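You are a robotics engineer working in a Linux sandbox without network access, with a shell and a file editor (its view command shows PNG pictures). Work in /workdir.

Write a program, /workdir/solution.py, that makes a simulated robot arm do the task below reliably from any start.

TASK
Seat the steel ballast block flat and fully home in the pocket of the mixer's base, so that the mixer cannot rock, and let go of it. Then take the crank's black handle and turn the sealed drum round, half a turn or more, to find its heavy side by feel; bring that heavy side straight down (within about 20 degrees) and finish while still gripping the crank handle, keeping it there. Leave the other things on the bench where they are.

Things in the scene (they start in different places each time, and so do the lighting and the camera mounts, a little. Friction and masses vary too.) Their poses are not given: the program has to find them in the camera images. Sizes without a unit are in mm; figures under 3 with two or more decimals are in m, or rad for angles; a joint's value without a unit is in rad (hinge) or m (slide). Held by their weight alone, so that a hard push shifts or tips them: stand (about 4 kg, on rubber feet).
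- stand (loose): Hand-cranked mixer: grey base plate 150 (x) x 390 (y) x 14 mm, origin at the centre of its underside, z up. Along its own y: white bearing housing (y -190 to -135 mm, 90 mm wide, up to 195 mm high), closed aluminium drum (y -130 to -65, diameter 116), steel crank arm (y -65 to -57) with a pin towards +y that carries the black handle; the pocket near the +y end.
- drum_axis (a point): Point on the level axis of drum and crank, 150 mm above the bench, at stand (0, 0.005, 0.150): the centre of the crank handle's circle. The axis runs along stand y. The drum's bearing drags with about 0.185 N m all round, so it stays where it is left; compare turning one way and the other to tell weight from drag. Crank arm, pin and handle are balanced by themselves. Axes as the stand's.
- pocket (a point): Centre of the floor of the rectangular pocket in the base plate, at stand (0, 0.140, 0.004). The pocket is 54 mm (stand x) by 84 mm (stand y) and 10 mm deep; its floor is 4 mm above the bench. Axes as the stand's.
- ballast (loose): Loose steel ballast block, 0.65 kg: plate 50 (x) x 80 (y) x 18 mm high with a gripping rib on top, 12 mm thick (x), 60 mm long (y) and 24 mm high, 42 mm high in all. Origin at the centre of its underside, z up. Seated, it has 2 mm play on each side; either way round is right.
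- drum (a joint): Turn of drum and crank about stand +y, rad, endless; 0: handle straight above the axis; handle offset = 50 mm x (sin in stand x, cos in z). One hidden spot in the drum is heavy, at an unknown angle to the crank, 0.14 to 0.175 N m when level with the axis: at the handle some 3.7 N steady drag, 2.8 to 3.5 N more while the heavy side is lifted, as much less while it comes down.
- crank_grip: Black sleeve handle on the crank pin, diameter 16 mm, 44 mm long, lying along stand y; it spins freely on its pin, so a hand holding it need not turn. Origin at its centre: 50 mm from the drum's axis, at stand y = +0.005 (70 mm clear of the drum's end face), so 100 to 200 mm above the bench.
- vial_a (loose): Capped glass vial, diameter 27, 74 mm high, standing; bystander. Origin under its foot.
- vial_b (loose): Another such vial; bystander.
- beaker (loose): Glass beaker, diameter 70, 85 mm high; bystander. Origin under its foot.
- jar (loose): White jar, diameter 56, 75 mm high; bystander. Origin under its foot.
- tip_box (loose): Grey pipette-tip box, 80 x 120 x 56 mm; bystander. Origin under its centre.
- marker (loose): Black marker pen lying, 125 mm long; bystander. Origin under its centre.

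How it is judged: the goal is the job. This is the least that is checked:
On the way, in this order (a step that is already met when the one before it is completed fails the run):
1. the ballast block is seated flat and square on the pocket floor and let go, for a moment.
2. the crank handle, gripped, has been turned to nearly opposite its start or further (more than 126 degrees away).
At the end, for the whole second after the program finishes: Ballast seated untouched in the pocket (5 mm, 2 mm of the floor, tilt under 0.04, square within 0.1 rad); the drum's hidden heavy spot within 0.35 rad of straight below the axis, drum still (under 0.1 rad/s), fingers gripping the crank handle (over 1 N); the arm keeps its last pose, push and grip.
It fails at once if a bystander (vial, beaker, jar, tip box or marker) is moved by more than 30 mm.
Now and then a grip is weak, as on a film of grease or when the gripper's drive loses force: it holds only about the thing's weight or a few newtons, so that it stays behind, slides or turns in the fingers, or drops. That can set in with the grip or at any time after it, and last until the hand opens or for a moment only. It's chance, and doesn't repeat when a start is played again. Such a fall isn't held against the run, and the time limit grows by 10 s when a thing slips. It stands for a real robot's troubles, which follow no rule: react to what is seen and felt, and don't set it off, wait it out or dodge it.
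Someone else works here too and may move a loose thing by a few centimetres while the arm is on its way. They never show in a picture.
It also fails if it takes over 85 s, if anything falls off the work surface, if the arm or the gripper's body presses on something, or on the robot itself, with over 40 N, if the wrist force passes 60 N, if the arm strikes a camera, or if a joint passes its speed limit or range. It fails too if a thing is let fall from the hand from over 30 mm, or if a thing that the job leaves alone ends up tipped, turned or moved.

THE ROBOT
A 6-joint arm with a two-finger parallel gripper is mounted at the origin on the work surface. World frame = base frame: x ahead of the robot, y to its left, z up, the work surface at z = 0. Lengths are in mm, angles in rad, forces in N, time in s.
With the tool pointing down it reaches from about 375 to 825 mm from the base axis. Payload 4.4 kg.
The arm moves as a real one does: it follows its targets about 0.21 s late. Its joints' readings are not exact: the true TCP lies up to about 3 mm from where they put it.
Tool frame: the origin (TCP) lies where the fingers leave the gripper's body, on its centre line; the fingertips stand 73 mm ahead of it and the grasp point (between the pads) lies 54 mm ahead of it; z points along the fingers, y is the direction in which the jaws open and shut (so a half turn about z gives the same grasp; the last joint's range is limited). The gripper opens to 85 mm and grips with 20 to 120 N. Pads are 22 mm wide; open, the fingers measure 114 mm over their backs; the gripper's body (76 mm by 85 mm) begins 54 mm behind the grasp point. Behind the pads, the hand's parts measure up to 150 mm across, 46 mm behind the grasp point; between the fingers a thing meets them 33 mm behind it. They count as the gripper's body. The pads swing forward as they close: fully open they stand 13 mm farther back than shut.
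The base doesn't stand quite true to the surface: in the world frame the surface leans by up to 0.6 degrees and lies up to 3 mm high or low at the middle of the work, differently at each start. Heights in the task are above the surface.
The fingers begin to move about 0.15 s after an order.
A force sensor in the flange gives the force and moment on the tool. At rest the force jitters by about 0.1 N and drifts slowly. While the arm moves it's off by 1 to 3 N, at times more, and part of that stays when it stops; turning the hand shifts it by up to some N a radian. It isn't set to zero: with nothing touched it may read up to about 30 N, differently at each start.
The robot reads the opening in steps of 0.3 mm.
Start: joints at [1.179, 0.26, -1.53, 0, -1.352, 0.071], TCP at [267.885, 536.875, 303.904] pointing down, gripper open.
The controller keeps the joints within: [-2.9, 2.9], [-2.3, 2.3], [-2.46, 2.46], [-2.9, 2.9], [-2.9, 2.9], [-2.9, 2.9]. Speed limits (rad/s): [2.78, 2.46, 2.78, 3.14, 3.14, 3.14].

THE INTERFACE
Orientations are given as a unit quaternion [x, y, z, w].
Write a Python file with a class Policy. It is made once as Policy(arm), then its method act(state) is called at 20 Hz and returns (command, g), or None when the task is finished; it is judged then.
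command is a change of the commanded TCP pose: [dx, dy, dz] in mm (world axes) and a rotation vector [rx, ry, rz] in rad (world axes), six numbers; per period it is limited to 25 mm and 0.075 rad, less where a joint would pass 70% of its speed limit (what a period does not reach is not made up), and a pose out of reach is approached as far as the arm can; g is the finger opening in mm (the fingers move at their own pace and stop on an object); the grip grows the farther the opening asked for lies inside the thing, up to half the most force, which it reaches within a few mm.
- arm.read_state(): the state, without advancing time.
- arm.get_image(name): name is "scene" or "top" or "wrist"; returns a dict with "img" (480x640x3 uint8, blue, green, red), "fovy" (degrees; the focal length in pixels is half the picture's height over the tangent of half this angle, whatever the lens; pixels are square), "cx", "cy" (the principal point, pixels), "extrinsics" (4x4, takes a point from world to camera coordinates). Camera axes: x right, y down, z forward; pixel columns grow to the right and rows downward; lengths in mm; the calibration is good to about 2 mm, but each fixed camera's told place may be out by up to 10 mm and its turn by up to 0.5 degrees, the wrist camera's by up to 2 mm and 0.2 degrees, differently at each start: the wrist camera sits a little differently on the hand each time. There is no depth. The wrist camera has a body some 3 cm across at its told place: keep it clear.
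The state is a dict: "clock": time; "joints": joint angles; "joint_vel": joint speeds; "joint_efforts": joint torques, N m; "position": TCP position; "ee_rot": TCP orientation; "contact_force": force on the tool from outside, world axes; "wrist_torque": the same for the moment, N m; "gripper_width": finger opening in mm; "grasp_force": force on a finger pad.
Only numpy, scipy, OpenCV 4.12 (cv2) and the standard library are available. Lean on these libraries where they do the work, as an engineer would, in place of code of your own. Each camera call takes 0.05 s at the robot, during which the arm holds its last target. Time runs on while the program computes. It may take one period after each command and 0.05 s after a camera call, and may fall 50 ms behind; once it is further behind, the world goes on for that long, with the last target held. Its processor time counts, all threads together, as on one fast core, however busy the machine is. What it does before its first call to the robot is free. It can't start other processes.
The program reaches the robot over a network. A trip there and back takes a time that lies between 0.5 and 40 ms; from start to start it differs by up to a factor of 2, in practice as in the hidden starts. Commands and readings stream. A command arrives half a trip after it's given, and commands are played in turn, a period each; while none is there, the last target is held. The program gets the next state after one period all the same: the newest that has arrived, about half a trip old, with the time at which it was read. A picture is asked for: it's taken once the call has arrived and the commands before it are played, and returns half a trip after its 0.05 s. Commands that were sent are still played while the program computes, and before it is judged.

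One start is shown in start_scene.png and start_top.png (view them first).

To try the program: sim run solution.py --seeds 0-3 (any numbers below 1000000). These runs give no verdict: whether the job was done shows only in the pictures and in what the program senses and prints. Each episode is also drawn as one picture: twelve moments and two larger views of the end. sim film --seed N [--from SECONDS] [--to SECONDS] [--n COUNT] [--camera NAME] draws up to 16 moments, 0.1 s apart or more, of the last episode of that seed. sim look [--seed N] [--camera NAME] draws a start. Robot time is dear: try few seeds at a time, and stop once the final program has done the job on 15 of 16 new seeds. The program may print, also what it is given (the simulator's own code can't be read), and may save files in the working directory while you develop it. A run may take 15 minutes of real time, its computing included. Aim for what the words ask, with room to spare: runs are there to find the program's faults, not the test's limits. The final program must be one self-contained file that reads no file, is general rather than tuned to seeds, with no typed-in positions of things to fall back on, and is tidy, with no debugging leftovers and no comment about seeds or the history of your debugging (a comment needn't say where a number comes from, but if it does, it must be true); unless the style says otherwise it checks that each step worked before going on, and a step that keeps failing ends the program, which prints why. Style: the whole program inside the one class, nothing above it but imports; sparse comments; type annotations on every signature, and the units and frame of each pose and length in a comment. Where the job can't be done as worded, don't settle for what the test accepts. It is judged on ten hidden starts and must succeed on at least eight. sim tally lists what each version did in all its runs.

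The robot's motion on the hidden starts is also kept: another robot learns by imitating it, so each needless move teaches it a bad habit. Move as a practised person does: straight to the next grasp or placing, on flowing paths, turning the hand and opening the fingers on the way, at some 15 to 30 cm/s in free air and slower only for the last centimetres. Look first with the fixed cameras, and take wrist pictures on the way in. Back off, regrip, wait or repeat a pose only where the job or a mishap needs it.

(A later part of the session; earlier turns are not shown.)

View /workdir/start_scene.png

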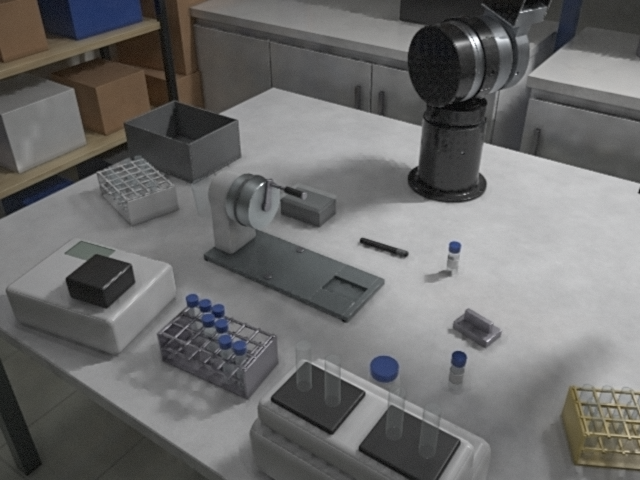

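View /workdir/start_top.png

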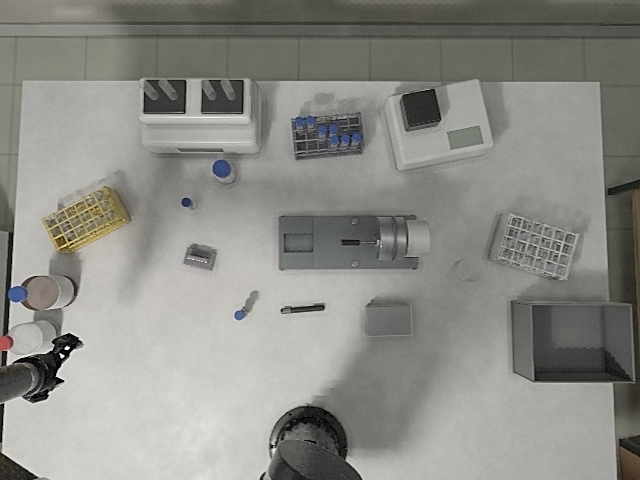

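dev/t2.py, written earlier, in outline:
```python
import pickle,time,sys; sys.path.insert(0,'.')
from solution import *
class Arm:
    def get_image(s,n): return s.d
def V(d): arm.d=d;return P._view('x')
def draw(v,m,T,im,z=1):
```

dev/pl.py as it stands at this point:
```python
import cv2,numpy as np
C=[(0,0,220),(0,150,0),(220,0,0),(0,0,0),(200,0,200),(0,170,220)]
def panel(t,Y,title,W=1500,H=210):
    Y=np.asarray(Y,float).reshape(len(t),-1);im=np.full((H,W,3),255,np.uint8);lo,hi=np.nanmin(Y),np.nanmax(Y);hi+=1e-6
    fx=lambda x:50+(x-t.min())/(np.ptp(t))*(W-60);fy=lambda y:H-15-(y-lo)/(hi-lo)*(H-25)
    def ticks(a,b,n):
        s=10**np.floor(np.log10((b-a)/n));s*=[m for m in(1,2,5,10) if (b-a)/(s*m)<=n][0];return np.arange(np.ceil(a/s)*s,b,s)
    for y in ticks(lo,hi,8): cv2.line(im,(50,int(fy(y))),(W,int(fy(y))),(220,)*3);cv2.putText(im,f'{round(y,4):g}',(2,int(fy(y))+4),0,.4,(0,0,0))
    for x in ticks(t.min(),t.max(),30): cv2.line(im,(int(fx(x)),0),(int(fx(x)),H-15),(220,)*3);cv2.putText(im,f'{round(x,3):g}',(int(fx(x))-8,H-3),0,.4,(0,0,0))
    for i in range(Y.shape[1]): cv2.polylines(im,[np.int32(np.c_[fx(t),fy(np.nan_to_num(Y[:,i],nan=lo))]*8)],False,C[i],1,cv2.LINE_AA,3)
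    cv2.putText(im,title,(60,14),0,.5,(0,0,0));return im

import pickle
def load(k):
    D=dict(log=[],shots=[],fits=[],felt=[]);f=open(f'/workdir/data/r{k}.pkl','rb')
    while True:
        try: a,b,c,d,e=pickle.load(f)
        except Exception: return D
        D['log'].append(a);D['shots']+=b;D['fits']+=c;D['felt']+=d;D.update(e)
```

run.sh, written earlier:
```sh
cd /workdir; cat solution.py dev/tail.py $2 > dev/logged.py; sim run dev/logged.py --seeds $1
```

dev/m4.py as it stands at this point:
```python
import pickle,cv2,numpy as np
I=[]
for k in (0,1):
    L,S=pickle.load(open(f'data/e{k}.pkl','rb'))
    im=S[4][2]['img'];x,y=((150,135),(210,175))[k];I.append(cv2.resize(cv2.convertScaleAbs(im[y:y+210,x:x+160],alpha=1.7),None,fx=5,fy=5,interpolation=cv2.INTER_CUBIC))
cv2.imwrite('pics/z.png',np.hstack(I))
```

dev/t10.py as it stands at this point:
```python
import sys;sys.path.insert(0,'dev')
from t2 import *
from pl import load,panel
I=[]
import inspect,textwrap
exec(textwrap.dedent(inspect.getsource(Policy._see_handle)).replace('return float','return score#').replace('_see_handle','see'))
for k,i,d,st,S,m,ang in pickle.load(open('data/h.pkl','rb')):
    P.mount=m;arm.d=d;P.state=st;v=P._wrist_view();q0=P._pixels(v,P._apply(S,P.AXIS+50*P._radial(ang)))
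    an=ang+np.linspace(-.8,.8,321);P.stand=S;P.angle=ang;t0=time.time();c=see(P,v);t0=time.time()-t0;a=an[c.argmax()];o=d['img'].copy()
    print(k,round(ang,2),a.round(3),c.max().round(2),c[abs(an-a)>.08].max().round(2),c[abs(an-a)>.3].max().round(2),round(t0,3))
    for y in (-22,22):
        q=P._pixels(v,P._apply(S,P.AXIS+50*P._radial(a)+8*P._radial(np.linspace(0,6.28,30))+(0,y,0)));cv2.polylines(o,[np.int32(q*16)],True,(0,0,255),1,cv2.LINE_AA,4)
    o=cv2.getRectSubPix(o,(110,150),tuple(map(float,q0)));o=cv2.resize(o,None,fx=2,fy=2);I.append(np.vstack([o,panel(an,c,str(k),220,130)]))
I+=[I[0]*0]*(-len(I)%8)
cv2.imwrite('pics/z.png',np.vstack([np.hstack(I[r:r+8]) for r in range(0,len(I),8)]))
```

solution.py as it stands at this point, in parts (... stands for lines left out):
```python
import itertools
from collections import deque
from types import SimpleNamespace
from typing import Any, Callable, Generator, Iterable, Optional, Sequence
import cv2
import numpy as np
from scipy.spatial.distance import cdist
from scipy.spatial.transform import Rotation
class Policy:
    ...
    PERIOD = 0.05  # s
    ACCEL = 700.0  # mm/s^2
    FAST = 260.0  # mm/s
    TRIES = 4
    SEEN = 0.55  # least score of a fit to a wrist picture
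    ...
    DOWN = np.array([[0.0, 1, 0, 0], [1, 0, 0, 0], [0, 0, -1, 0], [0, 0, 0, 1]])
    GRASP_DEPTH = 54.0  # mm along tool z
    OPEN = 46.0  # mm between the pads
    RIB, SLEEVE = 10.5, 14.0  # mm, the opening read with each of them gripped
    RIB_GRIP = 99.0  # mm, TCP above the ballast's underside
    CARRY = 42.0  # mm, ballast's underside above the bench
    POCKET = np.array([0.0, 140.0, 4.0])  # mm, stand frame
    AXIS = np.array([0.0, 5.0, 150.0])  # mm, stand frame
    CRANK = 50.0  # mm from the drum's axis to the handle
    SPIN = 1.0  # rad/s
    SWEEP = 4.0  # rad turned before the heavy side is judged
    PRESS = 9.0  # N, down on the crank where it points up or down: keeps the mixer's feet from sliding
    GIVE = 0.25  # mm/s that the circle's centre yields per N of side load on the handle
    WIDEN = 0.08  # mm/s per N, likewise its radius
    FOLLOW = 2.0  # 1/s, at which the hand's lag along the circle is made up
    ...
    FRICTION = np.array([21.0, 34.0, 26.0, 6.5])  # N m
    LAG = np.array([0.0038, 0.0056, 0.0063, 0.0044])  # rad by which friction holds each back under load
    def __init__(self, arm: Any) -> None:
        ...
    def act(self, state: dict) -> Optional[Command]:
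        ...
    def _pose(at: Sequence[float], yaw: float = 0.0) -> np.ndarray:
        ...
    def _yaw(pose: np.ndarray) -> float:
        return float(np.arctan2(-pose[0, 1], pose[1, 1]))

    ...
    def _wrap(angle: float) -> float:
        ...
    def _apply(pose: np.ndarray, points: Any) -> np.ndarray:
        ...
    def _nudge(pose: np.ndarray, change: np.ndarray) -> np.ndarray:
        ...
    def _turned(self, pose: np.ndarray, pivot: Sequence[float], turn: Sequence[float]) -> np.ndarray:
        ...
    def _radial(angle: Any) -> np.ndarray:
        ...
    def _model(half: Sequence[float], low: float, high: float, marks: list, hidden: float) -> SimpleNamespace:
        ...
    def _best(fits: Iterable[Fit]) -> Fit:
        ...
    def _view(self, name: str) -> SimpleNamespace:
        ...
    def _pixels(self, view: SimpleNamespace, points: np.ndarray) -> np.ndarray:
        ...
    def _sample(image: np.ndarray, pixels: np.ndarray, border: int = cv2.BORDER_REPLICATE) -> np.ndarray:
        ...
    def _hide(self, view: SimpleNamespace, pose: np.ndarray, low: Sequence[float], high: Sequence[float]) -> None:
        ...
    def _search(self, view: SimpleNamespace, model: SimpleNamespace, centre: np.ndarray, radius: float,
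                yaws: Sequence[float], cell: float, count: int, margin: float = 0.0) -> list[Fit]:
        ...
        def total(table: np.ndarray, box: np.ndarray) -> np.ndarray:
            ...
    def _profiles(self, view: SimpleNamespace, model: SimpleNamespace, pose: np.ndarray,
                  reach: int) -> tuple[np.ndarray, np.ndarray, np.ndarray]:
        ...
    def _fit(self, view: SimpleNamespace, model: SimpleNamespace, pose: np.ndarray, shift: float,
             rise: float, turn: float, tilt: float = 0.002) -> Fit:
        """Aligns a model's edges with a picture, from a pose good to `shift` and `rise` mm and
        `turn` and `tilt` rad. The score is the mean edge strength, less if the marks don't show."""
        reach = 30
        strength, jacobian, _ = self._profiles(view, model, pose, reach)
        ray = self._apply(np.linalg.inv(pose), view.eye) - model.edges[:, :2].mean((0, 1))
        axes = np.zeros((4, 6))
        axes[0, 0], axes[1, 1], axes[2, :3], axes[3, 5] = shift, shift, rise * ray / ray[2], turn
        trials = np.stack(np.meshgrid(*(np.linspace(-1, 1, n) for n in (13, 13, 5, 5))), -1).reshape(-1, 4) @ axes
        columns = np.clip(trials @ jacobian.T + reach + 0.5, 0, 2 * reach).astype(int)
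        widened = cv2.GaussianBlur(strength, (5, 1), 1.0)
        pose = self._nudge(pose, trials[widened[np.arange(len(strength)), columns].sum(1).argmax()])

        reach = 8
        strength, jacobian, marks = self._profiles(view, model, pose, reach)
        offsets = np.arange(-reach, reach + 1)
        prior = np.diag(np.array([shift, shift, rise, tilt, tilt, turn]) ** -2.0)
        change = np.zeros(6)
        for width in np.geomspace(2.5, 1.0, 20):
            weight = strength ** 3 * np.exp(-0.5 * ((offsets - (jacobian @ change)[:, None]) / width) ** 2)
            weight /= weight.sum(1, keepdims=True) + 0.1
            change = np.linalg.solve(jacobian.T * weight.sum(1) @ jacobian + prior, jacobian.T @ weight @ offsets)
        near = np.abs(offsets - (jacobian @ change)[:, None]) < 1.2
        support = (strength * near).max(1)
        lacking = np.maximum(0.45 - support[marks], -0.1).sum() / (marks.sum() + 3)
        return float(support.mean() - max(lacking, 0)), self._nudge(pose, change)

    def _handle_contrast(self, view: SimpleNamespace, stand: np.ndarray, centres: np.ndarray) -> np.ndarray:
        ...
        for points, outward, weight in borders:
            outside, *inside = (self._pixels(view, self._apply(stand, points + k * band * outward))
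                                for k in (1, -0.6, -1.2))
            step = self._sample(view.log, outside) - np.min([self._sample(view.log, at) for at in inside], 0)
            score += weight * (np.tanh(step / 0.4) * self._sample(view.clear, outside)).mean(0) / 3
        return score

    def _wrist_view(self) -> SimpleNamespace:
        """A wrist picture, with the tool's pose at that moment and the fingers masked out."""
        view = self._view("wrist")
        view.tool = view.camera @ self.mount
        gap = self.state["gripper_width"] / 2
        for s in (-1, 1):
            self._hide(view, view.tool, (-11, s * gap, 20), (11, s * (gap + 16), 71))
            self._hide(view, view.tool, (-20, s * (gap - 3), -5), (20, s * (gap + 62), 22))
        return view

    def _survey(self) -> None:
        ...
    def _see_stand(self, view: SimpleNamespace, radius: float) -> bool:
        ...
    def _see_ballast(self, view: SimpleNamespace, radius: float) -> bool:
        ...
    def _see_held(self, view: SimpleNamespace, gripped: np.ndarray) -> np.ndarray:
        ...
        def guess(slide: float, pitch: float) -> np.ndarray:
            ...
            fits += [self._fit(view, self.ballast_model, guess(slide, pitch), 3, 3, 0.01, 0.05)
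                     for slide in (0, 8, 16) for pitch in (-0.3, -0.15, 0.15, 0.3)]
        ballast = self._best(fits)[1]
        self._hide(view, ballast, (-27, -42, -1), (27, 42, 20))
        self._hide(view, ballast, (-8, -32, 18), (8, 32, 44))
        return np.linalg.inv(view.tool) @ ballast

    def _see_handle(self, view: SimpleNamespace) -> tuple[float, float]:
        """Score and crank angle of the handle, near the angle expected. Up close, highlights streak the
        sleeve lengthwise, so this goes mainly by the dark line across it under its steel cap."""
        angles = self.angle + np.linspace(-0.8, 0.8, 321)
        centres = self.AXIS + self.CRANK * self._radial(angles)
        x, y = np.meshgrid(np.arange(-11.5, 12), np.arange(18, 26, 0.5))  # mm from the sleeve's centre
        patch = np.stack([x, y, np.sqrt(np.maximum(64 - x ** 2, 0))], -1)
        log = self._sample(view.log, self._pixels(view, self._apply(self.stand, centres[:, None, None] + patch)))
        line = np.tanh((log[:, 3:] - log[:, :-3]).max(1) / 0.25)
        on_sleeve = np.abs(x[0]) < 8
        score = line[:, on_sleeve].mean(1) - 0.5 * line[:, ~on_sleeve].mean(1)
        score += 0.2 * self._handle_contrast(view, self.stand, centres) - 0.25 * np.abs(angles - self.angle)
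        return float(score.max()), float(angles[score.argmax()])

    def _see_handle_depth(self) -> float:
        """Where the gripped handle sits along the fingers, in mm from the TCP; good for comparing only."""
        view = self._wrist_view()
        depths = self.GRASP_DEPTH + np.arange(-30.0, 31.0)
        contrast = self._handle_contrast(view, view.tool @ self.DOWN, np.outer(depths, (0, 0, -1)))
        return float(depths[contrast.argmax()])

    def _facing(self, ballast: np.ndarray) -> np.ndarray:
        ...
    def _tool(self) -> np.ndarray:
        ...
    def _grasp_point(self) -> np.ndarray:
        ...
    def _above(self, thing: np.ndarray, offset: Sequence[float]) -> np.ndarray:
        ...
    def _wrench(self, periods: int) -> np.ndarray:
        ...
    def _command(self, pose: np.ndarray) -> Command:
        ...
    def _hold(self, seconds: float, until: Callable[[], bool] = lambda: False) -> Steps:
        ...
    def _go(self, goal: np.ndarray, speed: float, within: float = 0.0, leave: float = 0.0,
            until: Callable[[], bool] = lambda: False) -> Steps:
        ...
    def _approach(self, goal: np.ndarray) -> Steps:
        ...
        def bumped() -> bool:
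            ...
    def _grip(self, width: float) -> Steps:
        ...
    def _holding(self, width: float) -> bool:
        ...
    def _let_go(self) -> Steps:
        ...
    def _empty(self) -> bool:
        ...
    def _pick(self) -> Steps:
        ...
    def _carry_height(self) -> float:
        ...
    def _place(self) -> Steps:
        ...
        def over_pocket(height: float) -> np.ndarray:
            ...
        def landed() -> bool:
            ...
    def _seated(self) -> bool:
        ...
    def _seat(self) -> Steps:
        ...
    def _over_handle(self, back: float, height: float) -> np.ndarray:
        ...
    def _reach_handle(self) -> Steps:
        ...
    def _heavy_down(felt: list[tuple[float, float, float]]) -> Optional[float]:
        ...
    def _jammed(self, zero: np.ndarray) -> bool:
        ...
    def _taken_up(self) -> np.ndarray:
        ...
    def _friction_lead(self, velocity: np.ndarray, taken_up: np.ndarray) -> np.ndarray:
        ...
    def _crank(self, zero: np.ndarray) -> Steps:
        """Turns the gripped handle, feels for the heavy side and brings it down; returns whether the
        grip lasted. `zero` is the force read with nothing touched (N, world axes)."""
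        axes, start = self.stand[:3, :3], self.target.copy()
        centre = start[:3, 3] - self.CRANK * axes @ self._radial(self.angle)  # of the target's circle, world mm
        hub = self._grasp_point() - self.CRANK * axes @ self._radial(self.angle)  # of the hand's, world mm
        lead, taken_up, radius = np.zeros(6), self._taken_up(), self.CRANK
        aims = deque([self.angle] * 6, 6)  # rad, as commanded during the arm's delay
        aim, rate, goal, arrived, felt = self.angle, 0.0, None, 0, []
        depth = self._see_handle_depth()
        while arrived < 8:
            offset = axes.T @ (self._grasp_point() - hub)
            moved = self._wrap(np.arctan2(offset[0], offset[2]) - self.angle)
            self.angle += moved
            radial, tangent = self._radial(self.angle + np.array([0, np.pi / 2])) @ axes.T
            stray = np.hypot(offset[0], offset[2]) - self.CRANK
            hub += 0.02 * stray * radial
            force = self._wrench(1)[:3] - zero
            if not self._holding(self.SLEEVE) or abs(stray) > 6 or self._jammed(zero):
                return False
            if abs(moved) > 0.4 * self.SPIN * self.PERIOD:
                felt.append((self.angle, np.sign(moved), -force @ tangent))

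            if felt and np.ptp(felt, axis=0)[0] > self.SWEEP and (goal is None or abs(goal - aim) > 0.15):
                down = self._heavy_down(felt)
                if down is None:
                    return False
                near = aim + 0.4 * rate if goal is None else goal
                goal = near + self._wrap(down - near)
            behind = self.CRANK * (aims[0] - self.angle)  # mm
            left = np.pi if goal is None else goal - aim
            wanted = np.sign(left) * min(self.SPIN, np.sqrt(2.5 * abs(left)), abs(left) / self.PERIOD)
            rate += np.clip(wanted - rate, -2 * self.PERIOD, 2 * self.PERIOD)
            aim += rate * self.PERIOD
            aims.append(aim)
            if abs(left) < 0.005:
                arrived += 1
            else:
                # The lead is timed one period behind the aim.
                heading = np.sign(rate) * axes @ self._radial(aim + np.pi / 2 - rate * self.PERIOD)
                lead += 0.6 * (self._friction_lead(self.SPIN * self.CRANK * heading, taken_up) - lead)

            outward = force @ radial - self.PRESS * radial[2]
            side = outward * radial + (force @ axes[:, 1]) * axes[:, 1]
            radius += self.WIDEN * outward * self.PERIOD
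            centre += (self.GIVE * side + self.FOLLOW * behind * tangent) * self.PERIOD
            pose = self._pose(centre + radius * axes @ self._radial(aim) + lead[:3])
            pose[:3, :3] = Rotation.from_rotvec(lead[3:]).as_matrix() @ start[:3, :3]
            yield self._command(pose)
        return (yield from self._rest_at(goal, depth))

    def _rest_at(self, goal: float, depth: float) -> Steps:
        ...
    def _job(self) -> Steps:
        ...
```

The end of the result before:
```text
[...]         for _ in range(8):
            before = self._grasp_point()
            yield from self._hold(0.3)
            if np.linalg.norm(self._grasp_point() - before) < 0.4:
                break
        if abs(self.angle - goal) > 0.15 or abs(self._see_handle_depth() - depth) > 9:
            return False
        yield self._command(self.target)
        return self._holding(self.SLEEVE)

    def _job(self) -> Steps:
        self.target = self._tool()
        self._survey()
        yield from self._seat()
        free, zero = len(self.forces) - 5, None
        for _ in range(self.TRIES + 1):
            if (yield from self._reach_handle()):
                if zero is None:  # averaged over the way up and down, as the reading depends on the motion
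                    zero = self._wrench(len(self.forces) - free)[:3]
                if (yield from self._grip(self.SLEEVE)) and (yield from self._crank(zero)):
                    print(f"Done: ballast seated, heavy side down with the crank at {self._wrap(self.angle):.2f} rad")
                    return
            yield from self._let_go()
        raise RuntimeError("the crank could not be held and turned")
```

```bash
cd /workdir && md5sum solution.py && sim run solution.py --seeds 100-103
```

```text
018038df10b1aad2e19886a376417e94  solution.py
seed 100: ran (20.24 s, 0.2 s of it while the program computed)
  peaks (forces smoothed over 0.04 s; joint_speed as a share of its limit): {'wrist_N': 22.88, 'joint_speed': 0.43}
  printed:
    Done: ballast seated, heavy side down with the crank at -2.05 rad
seed 101: ran (20.63 s, 0.23 s of it while the program computed)
  peaks (forces smoothed over 0.04 s; joint_speed as a share of its limit): {'wrist_N': 29.07, 'joint_speed': 0.22}
  printed:
    Done: ballast seated, heavy side down with the crank at -2.13 rad
seed 102: ran (20.83 s, 0.23 s of it while the program computed)
  peaks (forces smoothed over 0.04 s; joint_speed as a share of its limit): {'wrist_N': 30.87, 'joint_speed': 0.3}; upsets: ['ballast was moved 26 mm at 1.5 s']
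  printed:
    Done: ballast seated, heavy side down with the crank at -2.31 rad
seed 103: ran (30.84 s, 0.24 s of it while the program computed)
  peaks (forces smoothed over 0.04 s; joint_speed as a share of its limit): {'wrist_N': 34.42, 'joint_speed': 0.33}; upsets: ['ballast was moved 18 mm at 1.6 s']
  printed:
    Done: ballast seated, heavy side down with the crank at -2.94 rad
seed 100 drawn, picture: /workdir/pics/film_46_100.png
seed 101 drawn, picture: /workdir/pics/film_46_101.png
seed 102 drawn, picture: /workdir/pics/film_46_102.png
seed 103 drawn, picture: /workdir/pics/film_46_103.png
4 run
```

View /workdir/pics/film_46_103.png

```bash
cd /workdir && sim film --seed 103 --from 10 --to 30.8 --n 16 --camera wrist
```

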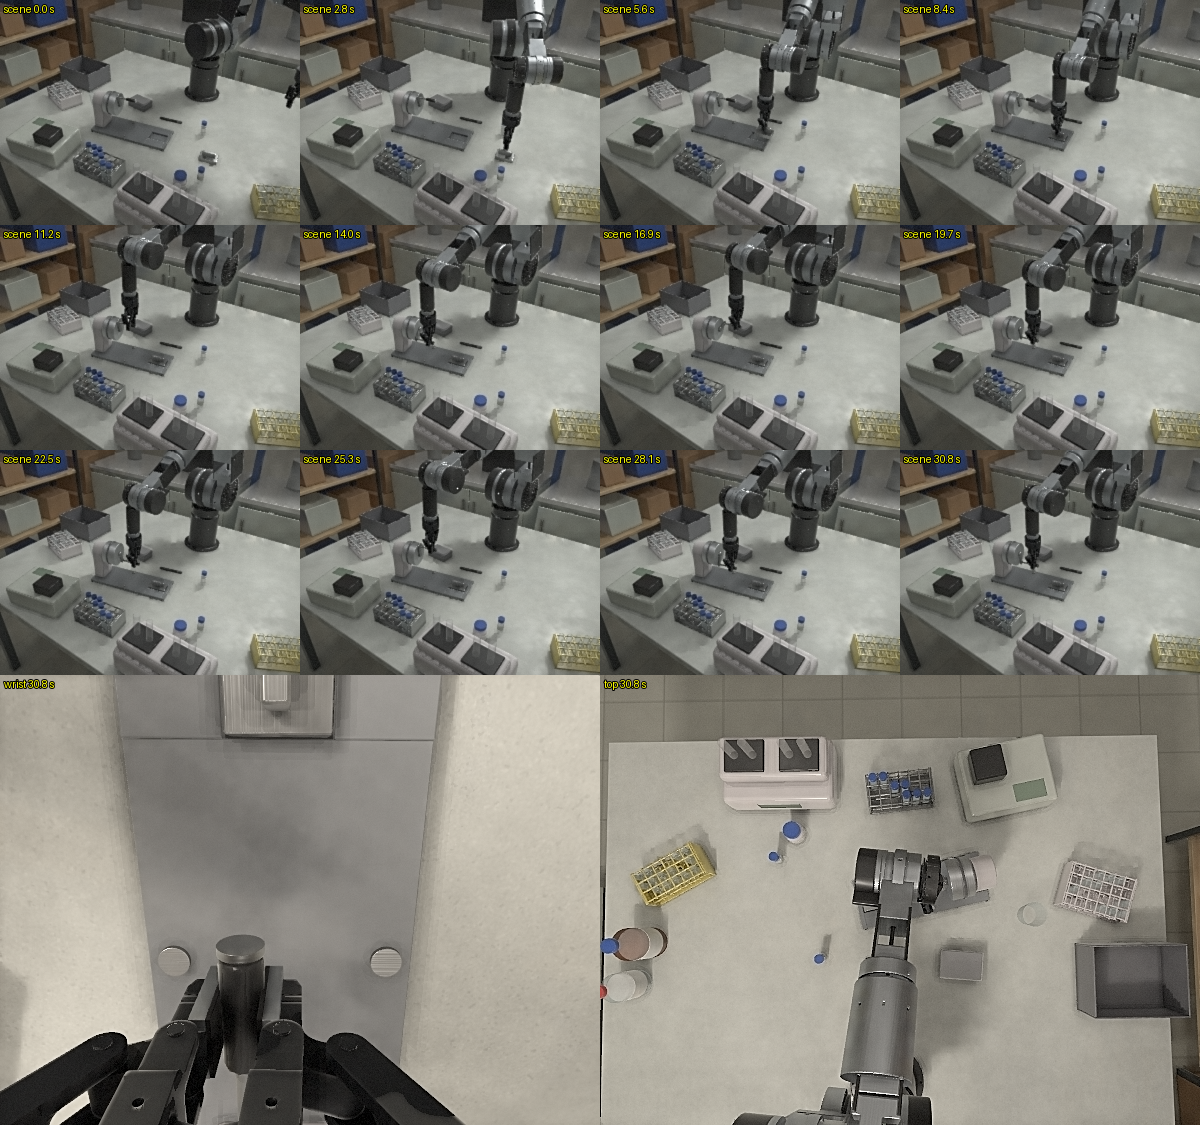

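```text
picture: /workdir/pics/part_1_103.png
```

View /workdir/pics/part_1_103.png

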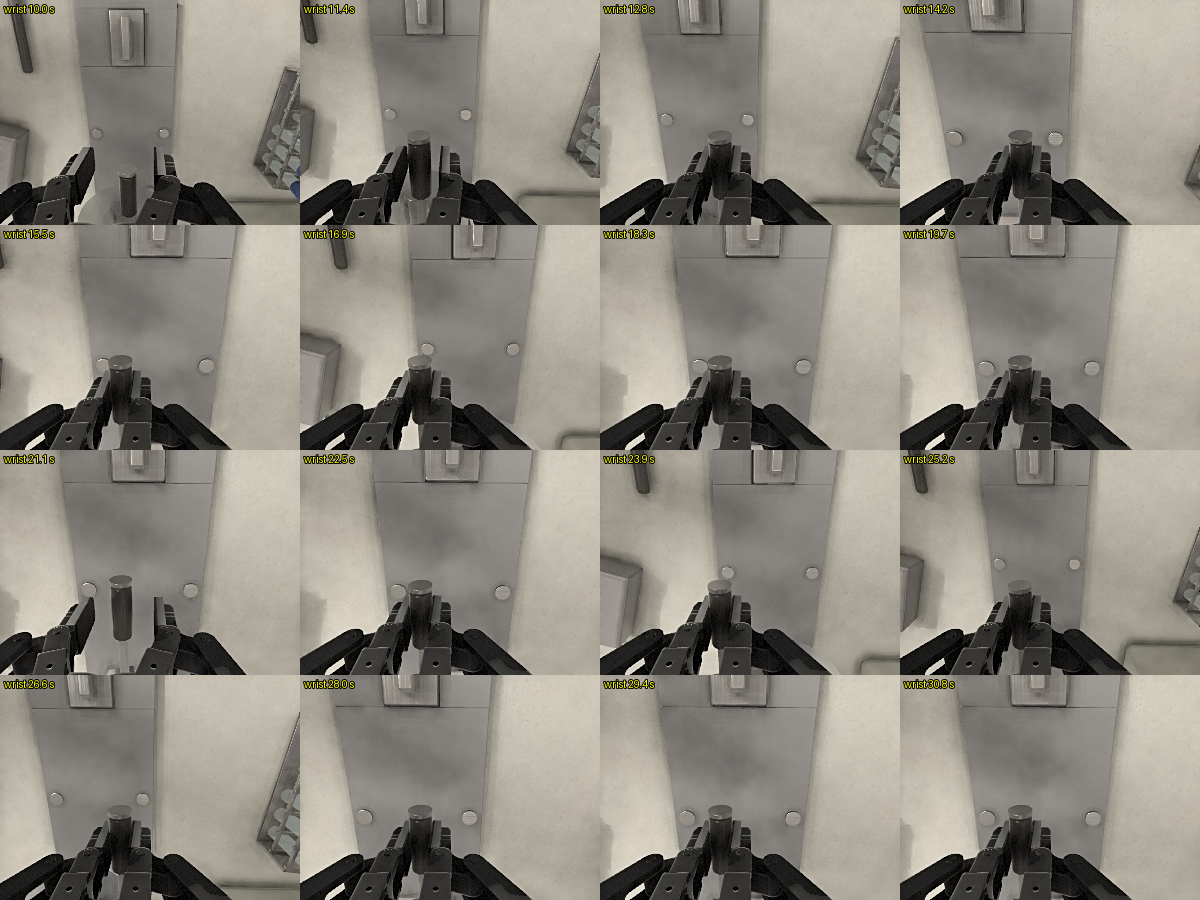

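```bash
cd /workdir && bash dev/run.sh 103-103
```

```text
seed 103: ran (30.82 s, 0.22 s of it while the program computed)
  peaks (forces smoothed over 0.04 s; joint_speed as a share of its limit): {'wrist_N': 30.2, 'joint_speed': 0.33}; upsets: ['ballast was moved 18 mm at 1.6 s']
  printed:
    log 27
     1.96 ballast True 1.08 [523.57440963 268.56842212  -5.40226587] yaw 0.227 tilt [1.20354436e-06 1.13314343e-04]
     2.59 ballast True 0.83 [522.86 270.3   -2.54] yaw 0.230 tilt [0. 0.]
     3.83 pick True 10.374 63
     3.83 carry 42.0 122.0
     5.17 held 0.86 (array([ 0.34,  0.33, 99.04]), array([ 0., -0., -0.]))
     5.17 stand True 0.69 [532.86  26.95   0.47] 0.202
     5.75 held 0.75 (array([ 0.23,  0.48, 99.59]), array([ 0.01, -0.  , -0.  ]))
     5.75 stand True 0.68 [533.81  27.46   0.42] 0.215
     8.28 place True [-0.24 -0.35 99.89]
     9.28 stand True 0.69 [533.81  27.94   1.45] 0.208
     9.28 seated True 0.88 [ 0.43 -0.17  1.12] yaw 0.005 tilt [0. 0.]
    10.02 handle 0.28 -> 0.28 contrast 1.07 stand 0.77
    11.46 crank from [-0.98  0.36  0.7  -1.  ] 0.28 14.196
    11.46 slide 57.0
    19.44 slide 76.0
    19.44 crank False 3.31 grip 60 maxF [14.74 14.79 20.03] minFz -10.8 slip 0.4 rms [5.78 5.36 6.37]
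    19.44   drag 4.18 W 2.97 res 0.41 err -0.009
    20.12 handle 3.31 -> 3.31 contrast 1.04 stand 0.80
    21.61 crank from [-1.   0.1  0.7 -1. ] 3.31 14.196
    21.61 slide 76.0
    29.35 slide 78.0
    29.48 crank True 9.65 grip 62 maxF [18.44 15.21 16.41] minFz -14.9 slip 0.45 rms [6.93 5.25 6.5 ]
    29.48   drag 4.28 W 3.28 res 0.40 err 0.009
    Done: ballast seated, heavy side down with the crank at -2.91 rad
seed 103 drawn, picture: /workdir/pics/film_47_103.png
1 run
```

```bash
cd /workdir && python3 - <<'E'
s=open('solution.py').read()
def R(a,b):
    global s
    assert s.count(a)==1,a
    s=s.replace(a,b)
a=s.index("    def _see_handle(self");b=s.index("    def _see_handle_depth")
s=s[:a]+'''    def _see_handle(self, view: SimpleNamespace) -> tuple[float, float]:
        """Score and crank angle of the handle, near the angle expected."""
        angles = self.angle + np.linspace(-0.8, 0.8, 321)
        score = self._cap_contrast(view, self.stand, self.AXIS + self.CRANK * self._radial(angles), 3.0)
        score -= 0.25 * np.abs(angles - self.angle)
        return float(score.max()), float(angles[score.argmax()])

'''+s[b:]
R('''    def _wrist_view(self)''','''    def _cap_contrast(self, view: SimpleNamespace, stand: np.ndarray, centres: np.ndarray, slack: float) -> np.ndarray:
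        """The same for close-ups, in which highlights streak the sleeve lengthwise: goes mainly by the dark
        line across it under its steel cap, give or take `slack` mm along the handle."""
        x, y = np.meshgrid(np.arange(-11.5, 12), np.arange(21 - slack, 23 + slack, 0.5))  # mm from the centre
        patch = np.stack([x, y, np.sqrt(np.maximum(64 - x ** 2, 0))], -1)
        log = self._sample(view.log, self._pixels(view, self._apply(stand, centres[:, None, None] + patch)))
        line = np.tanh((log[:, 3:] - log[:, :-3]).max(1) / 0.25)
        on_sleeve = np.abs(x[0]) < 8
        return (line[:, on_sleeve].mean(1) - 0.5 * line[:, ~on_sleeve].mean(1)
                + 0.2 * self._handle_contrast(view, stand, centres))

    def _wrist_view(self)''')
R("self._handle_contrast(view, view.tool @ self.DOWN, np.outer(depths, (0, 0, -1)))","self._cap_contrast(view, view.tool @ self.DOWN, np.outer(depths, (0, 0, -1)), 0.5)")
open('solution.py','w').write(s)
E
cat > dev/t12.py <<'E'
import sys;sys.path.insert(0,'dev')
from t2 import *
from pl import load,panel
import inspect,textwrap
exec(textwrap.dedent(inspect.getsource(Policy._see_handle_depth)).replace('return float','return depths,contrast#').replace('_see_handle_depth','see'))
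I=[]
for k in [9,14,15,16]+list(range(17,28)):
    D=load(k);P.mount=D['mount'];o=[]
    for i,(n,t,d,st) in enumerate(D['shots']):
        if n=='wrist' and 13<st['gripper_width']<15 and st['position'][2]>140:
            arm.d=d;P.state=st;x,c=see(P);b=x[c.argmax()];o.append(f'{b:.0f}({c.max():.2f},{c[abs(x-b)>9].max():.2f})')
            if k in(18,19,23,27,26): I.append(np.vstack([cv2.resize(d['img'][260:440,230:370],None,fx=1.5,fy=1.5),panel(x,c,str(k),210,130)]))
    print(k,*o)
I+=[I[0]*0]*(-len(I)%7)
cv2.imwrite('pics/z.png',np.vstack([np.hstack(I[r:r+7]) for r in range(0,len(I),7)]))
E
OMP_NUM_THREADS=1 python3 dev/t12.py
```

View /workdir/pics/z.png

```text
9 58(0.88,0.65)
14 57(0.80,0.63) 59(0.83,0.60) 54(0.87,0.61) 55(0.82,0.66) 58(0.89,0.65) 55(0.84,0.63)
15 58(0.83,0.60) 57(0.84,0.65) 54(0.83,0.64) 55(0.84,0.64) 57(0.86,0.66) 56(0.83,0.66)
16 62(0.93,0.41) 61(0.92,0.47) 58(0.92,0.47) 59(0.90,0.48) 60(0.89,0.47) 58(0.90,0.50)
17 62(0.96,0.38) 64(0.92,0.38) 55(0.91,0.48) 57(0.91,0.52) 60(0.92,0.51) 60(0.90,0.49) 59(0.88,0.50) 60(0.90,0.47) 57(0.89,0.49) 57(0.93,0.51) 60(0.92,0.51) 58(0.89,0.49)
18 58(0.95,0.53) 58(0.95,0.53)
19 58(0.96,0.54) 58(0.98,0.63)
20 57(0.95,0.54) 58(0.94,0.52)
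21 58(0.85,0.49) 58(0.85,0.56)
22 54(0.94,0.45) 54(0.95,0.41)
23 60(0.77,0.57) 60(0.76,0.51)
24 61(0.99,0.34) 59(0.92,0.56) 57(0.98,0.34) 59(0.94,0.48)
25 58(0.89,0.43) 58(0.90,0.45)
26 58(0.91,0.52) 55(0.95,0.48) 55(0.93,0.56)
27 56(0.88,0.37) 56(0.89,0.71) 56(0.89,0.71) 55(0.89,0.69)
```

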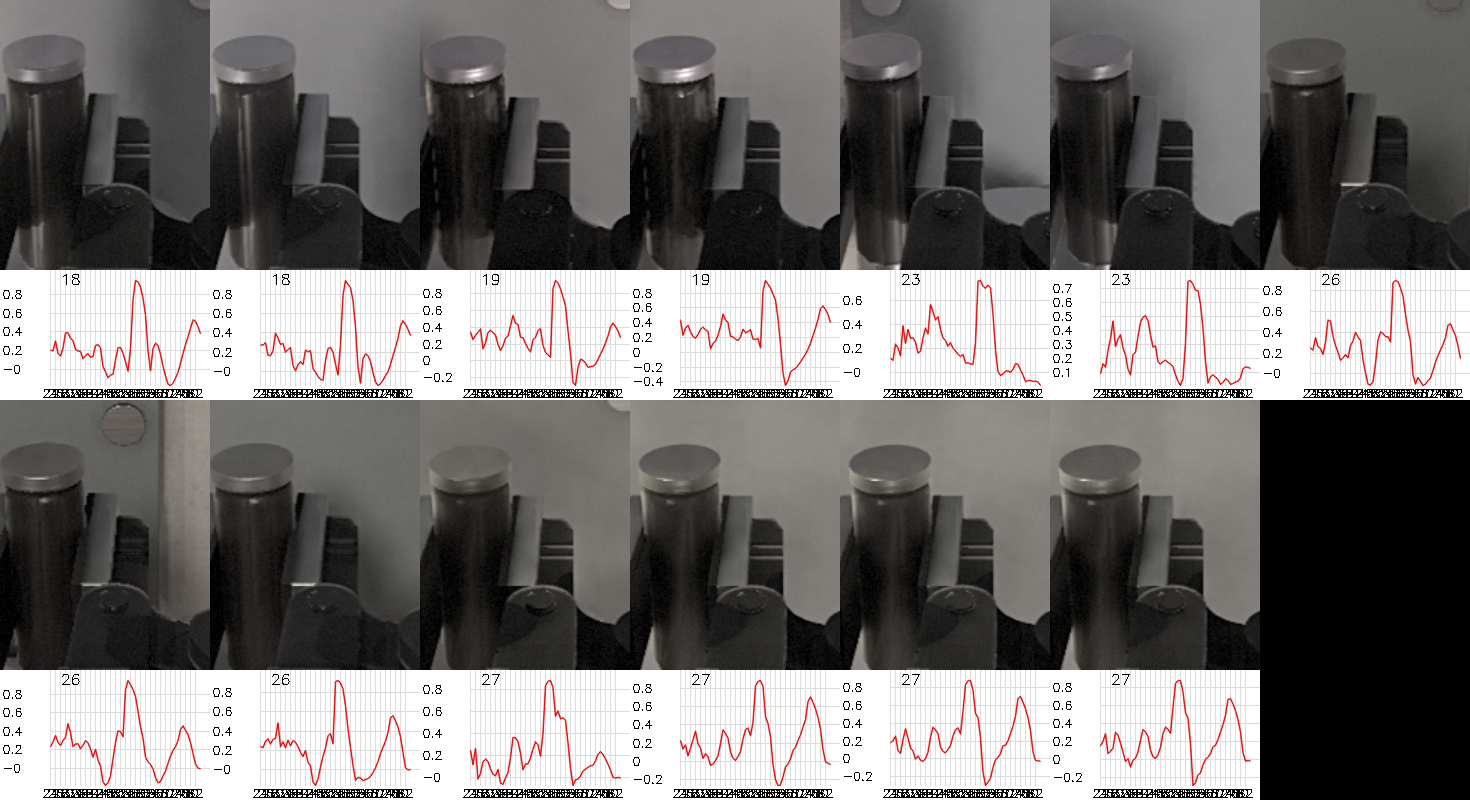

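```bash
cd /workdir && python3 - <<'E'
s=open('solution.py').read()
a="depths = self.GRASP_DEPTH + np.arange(-30.0, 31.0)"
assert a in s
s=s.replace(a,"depths = np.arange(28.0, 72.0)  # from the palm to the fingertips")
open('solution.py','w').write(s)
t=open('dev/t10.py').read()
t=t.replace("replace('return float','return score#')","replace('return float','return score#')")
E
OMP_NUM_THREADS=1 python3 dev/t12.py | tail -6; OMP_NUM_THREADS=1 python3 dev/t10.py | tail -7; awk 'length>120' solution.py; md5sum solution.py; sim run solution.py --seeds 104-107
```

```text
22 54(0.94,0.45) 54(0.95,0.41)
23 60(0.77,0.57) 60(0.76,0.51)
24 61(0.99,0.26) 59(0.92,0.37) 57(0.98,0.15) 59(0.94,0.34)
25 58(0.89,0.43) 58(0.90,0.42)
26 58(0.91,0.52) 55(0.95,0.48) 55(0.93,0.49)
27 56(0.88,0.37) 56(0.89,0.35) 56(0.89,0.36) 55(0.89,0.34)
17 -0.62 -0.603 0.87 0.56 0.25 0.006
18 0.25 0.275 1.04 0.45 0.36 0.006
19 0.3 0.302 0.99 0.43 0.37 0.007
20 -0.59 -0.587 1.11 0.64 0.3 0.008
21 0.64 0.714 1.07 0.61 0.1 0.007
22 0.35 0.36 1.09 0.61 0.18 0.006
23 -0.51 -0.498 0.96 0.51 0.32 0.008
3233651cd72223b010a36546e0c10f69  solution.py
seed 104: ran (22.29 s, 0.26 s of it while the program computed)
  peaks (forces smoothed over 0.04 s; joint_speed as a share of its limit): {'wrist_N': 24.72, 'joint_speed': 0.24}
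  printed:
    Done: ballast seated, heavy side down with the crank at 2.10 rad
seed 105: ran (23.08 s, 0.21 s of it while the program computed)
  peaks (forces smoothed over 0.04 s; joint_speed as a share of its limit): {'wrist_N': 23.74, 'joint_speed': 0.28}; upsets: ['ballast was moved 29 mm at 1.7 s']
  printed:
    Done: ballast seated, heavy side down with the crank at -2.38 rad
seed 106: ran (19.75 s, 0.26 s of it while the program computed)
  peaks (forces smoothed over 0.04 s; joint_speed as a share of its limit): {'wrist_N': 25.12, 'joint_speed': 0.26}
  printed:
    Done: ballast seated, heavy side down with the crank at -1.56 rad
seed 107: ran (24.12 s, 0.25 s of it while the program computed)
  peaks (forces smoothed over 0.04 s; joint_speed as a share of its limit): {'wrist_N': 26.64, 'joint_speed': 0.45}
  printed:
    Done: ballast seated, heavy side down with the crank at 1.94 rad
seed 104 drawn, picture: /workdir/pics/film_51_104.png
seed 105 drawn, picture: /workdir/pics/film_51_105.png
seed 106 drawn, picture: /workdir/pics/film_51_106.png
seed 107 drawn, picture: /workdir/pics/film_51_107.png
4 run
```

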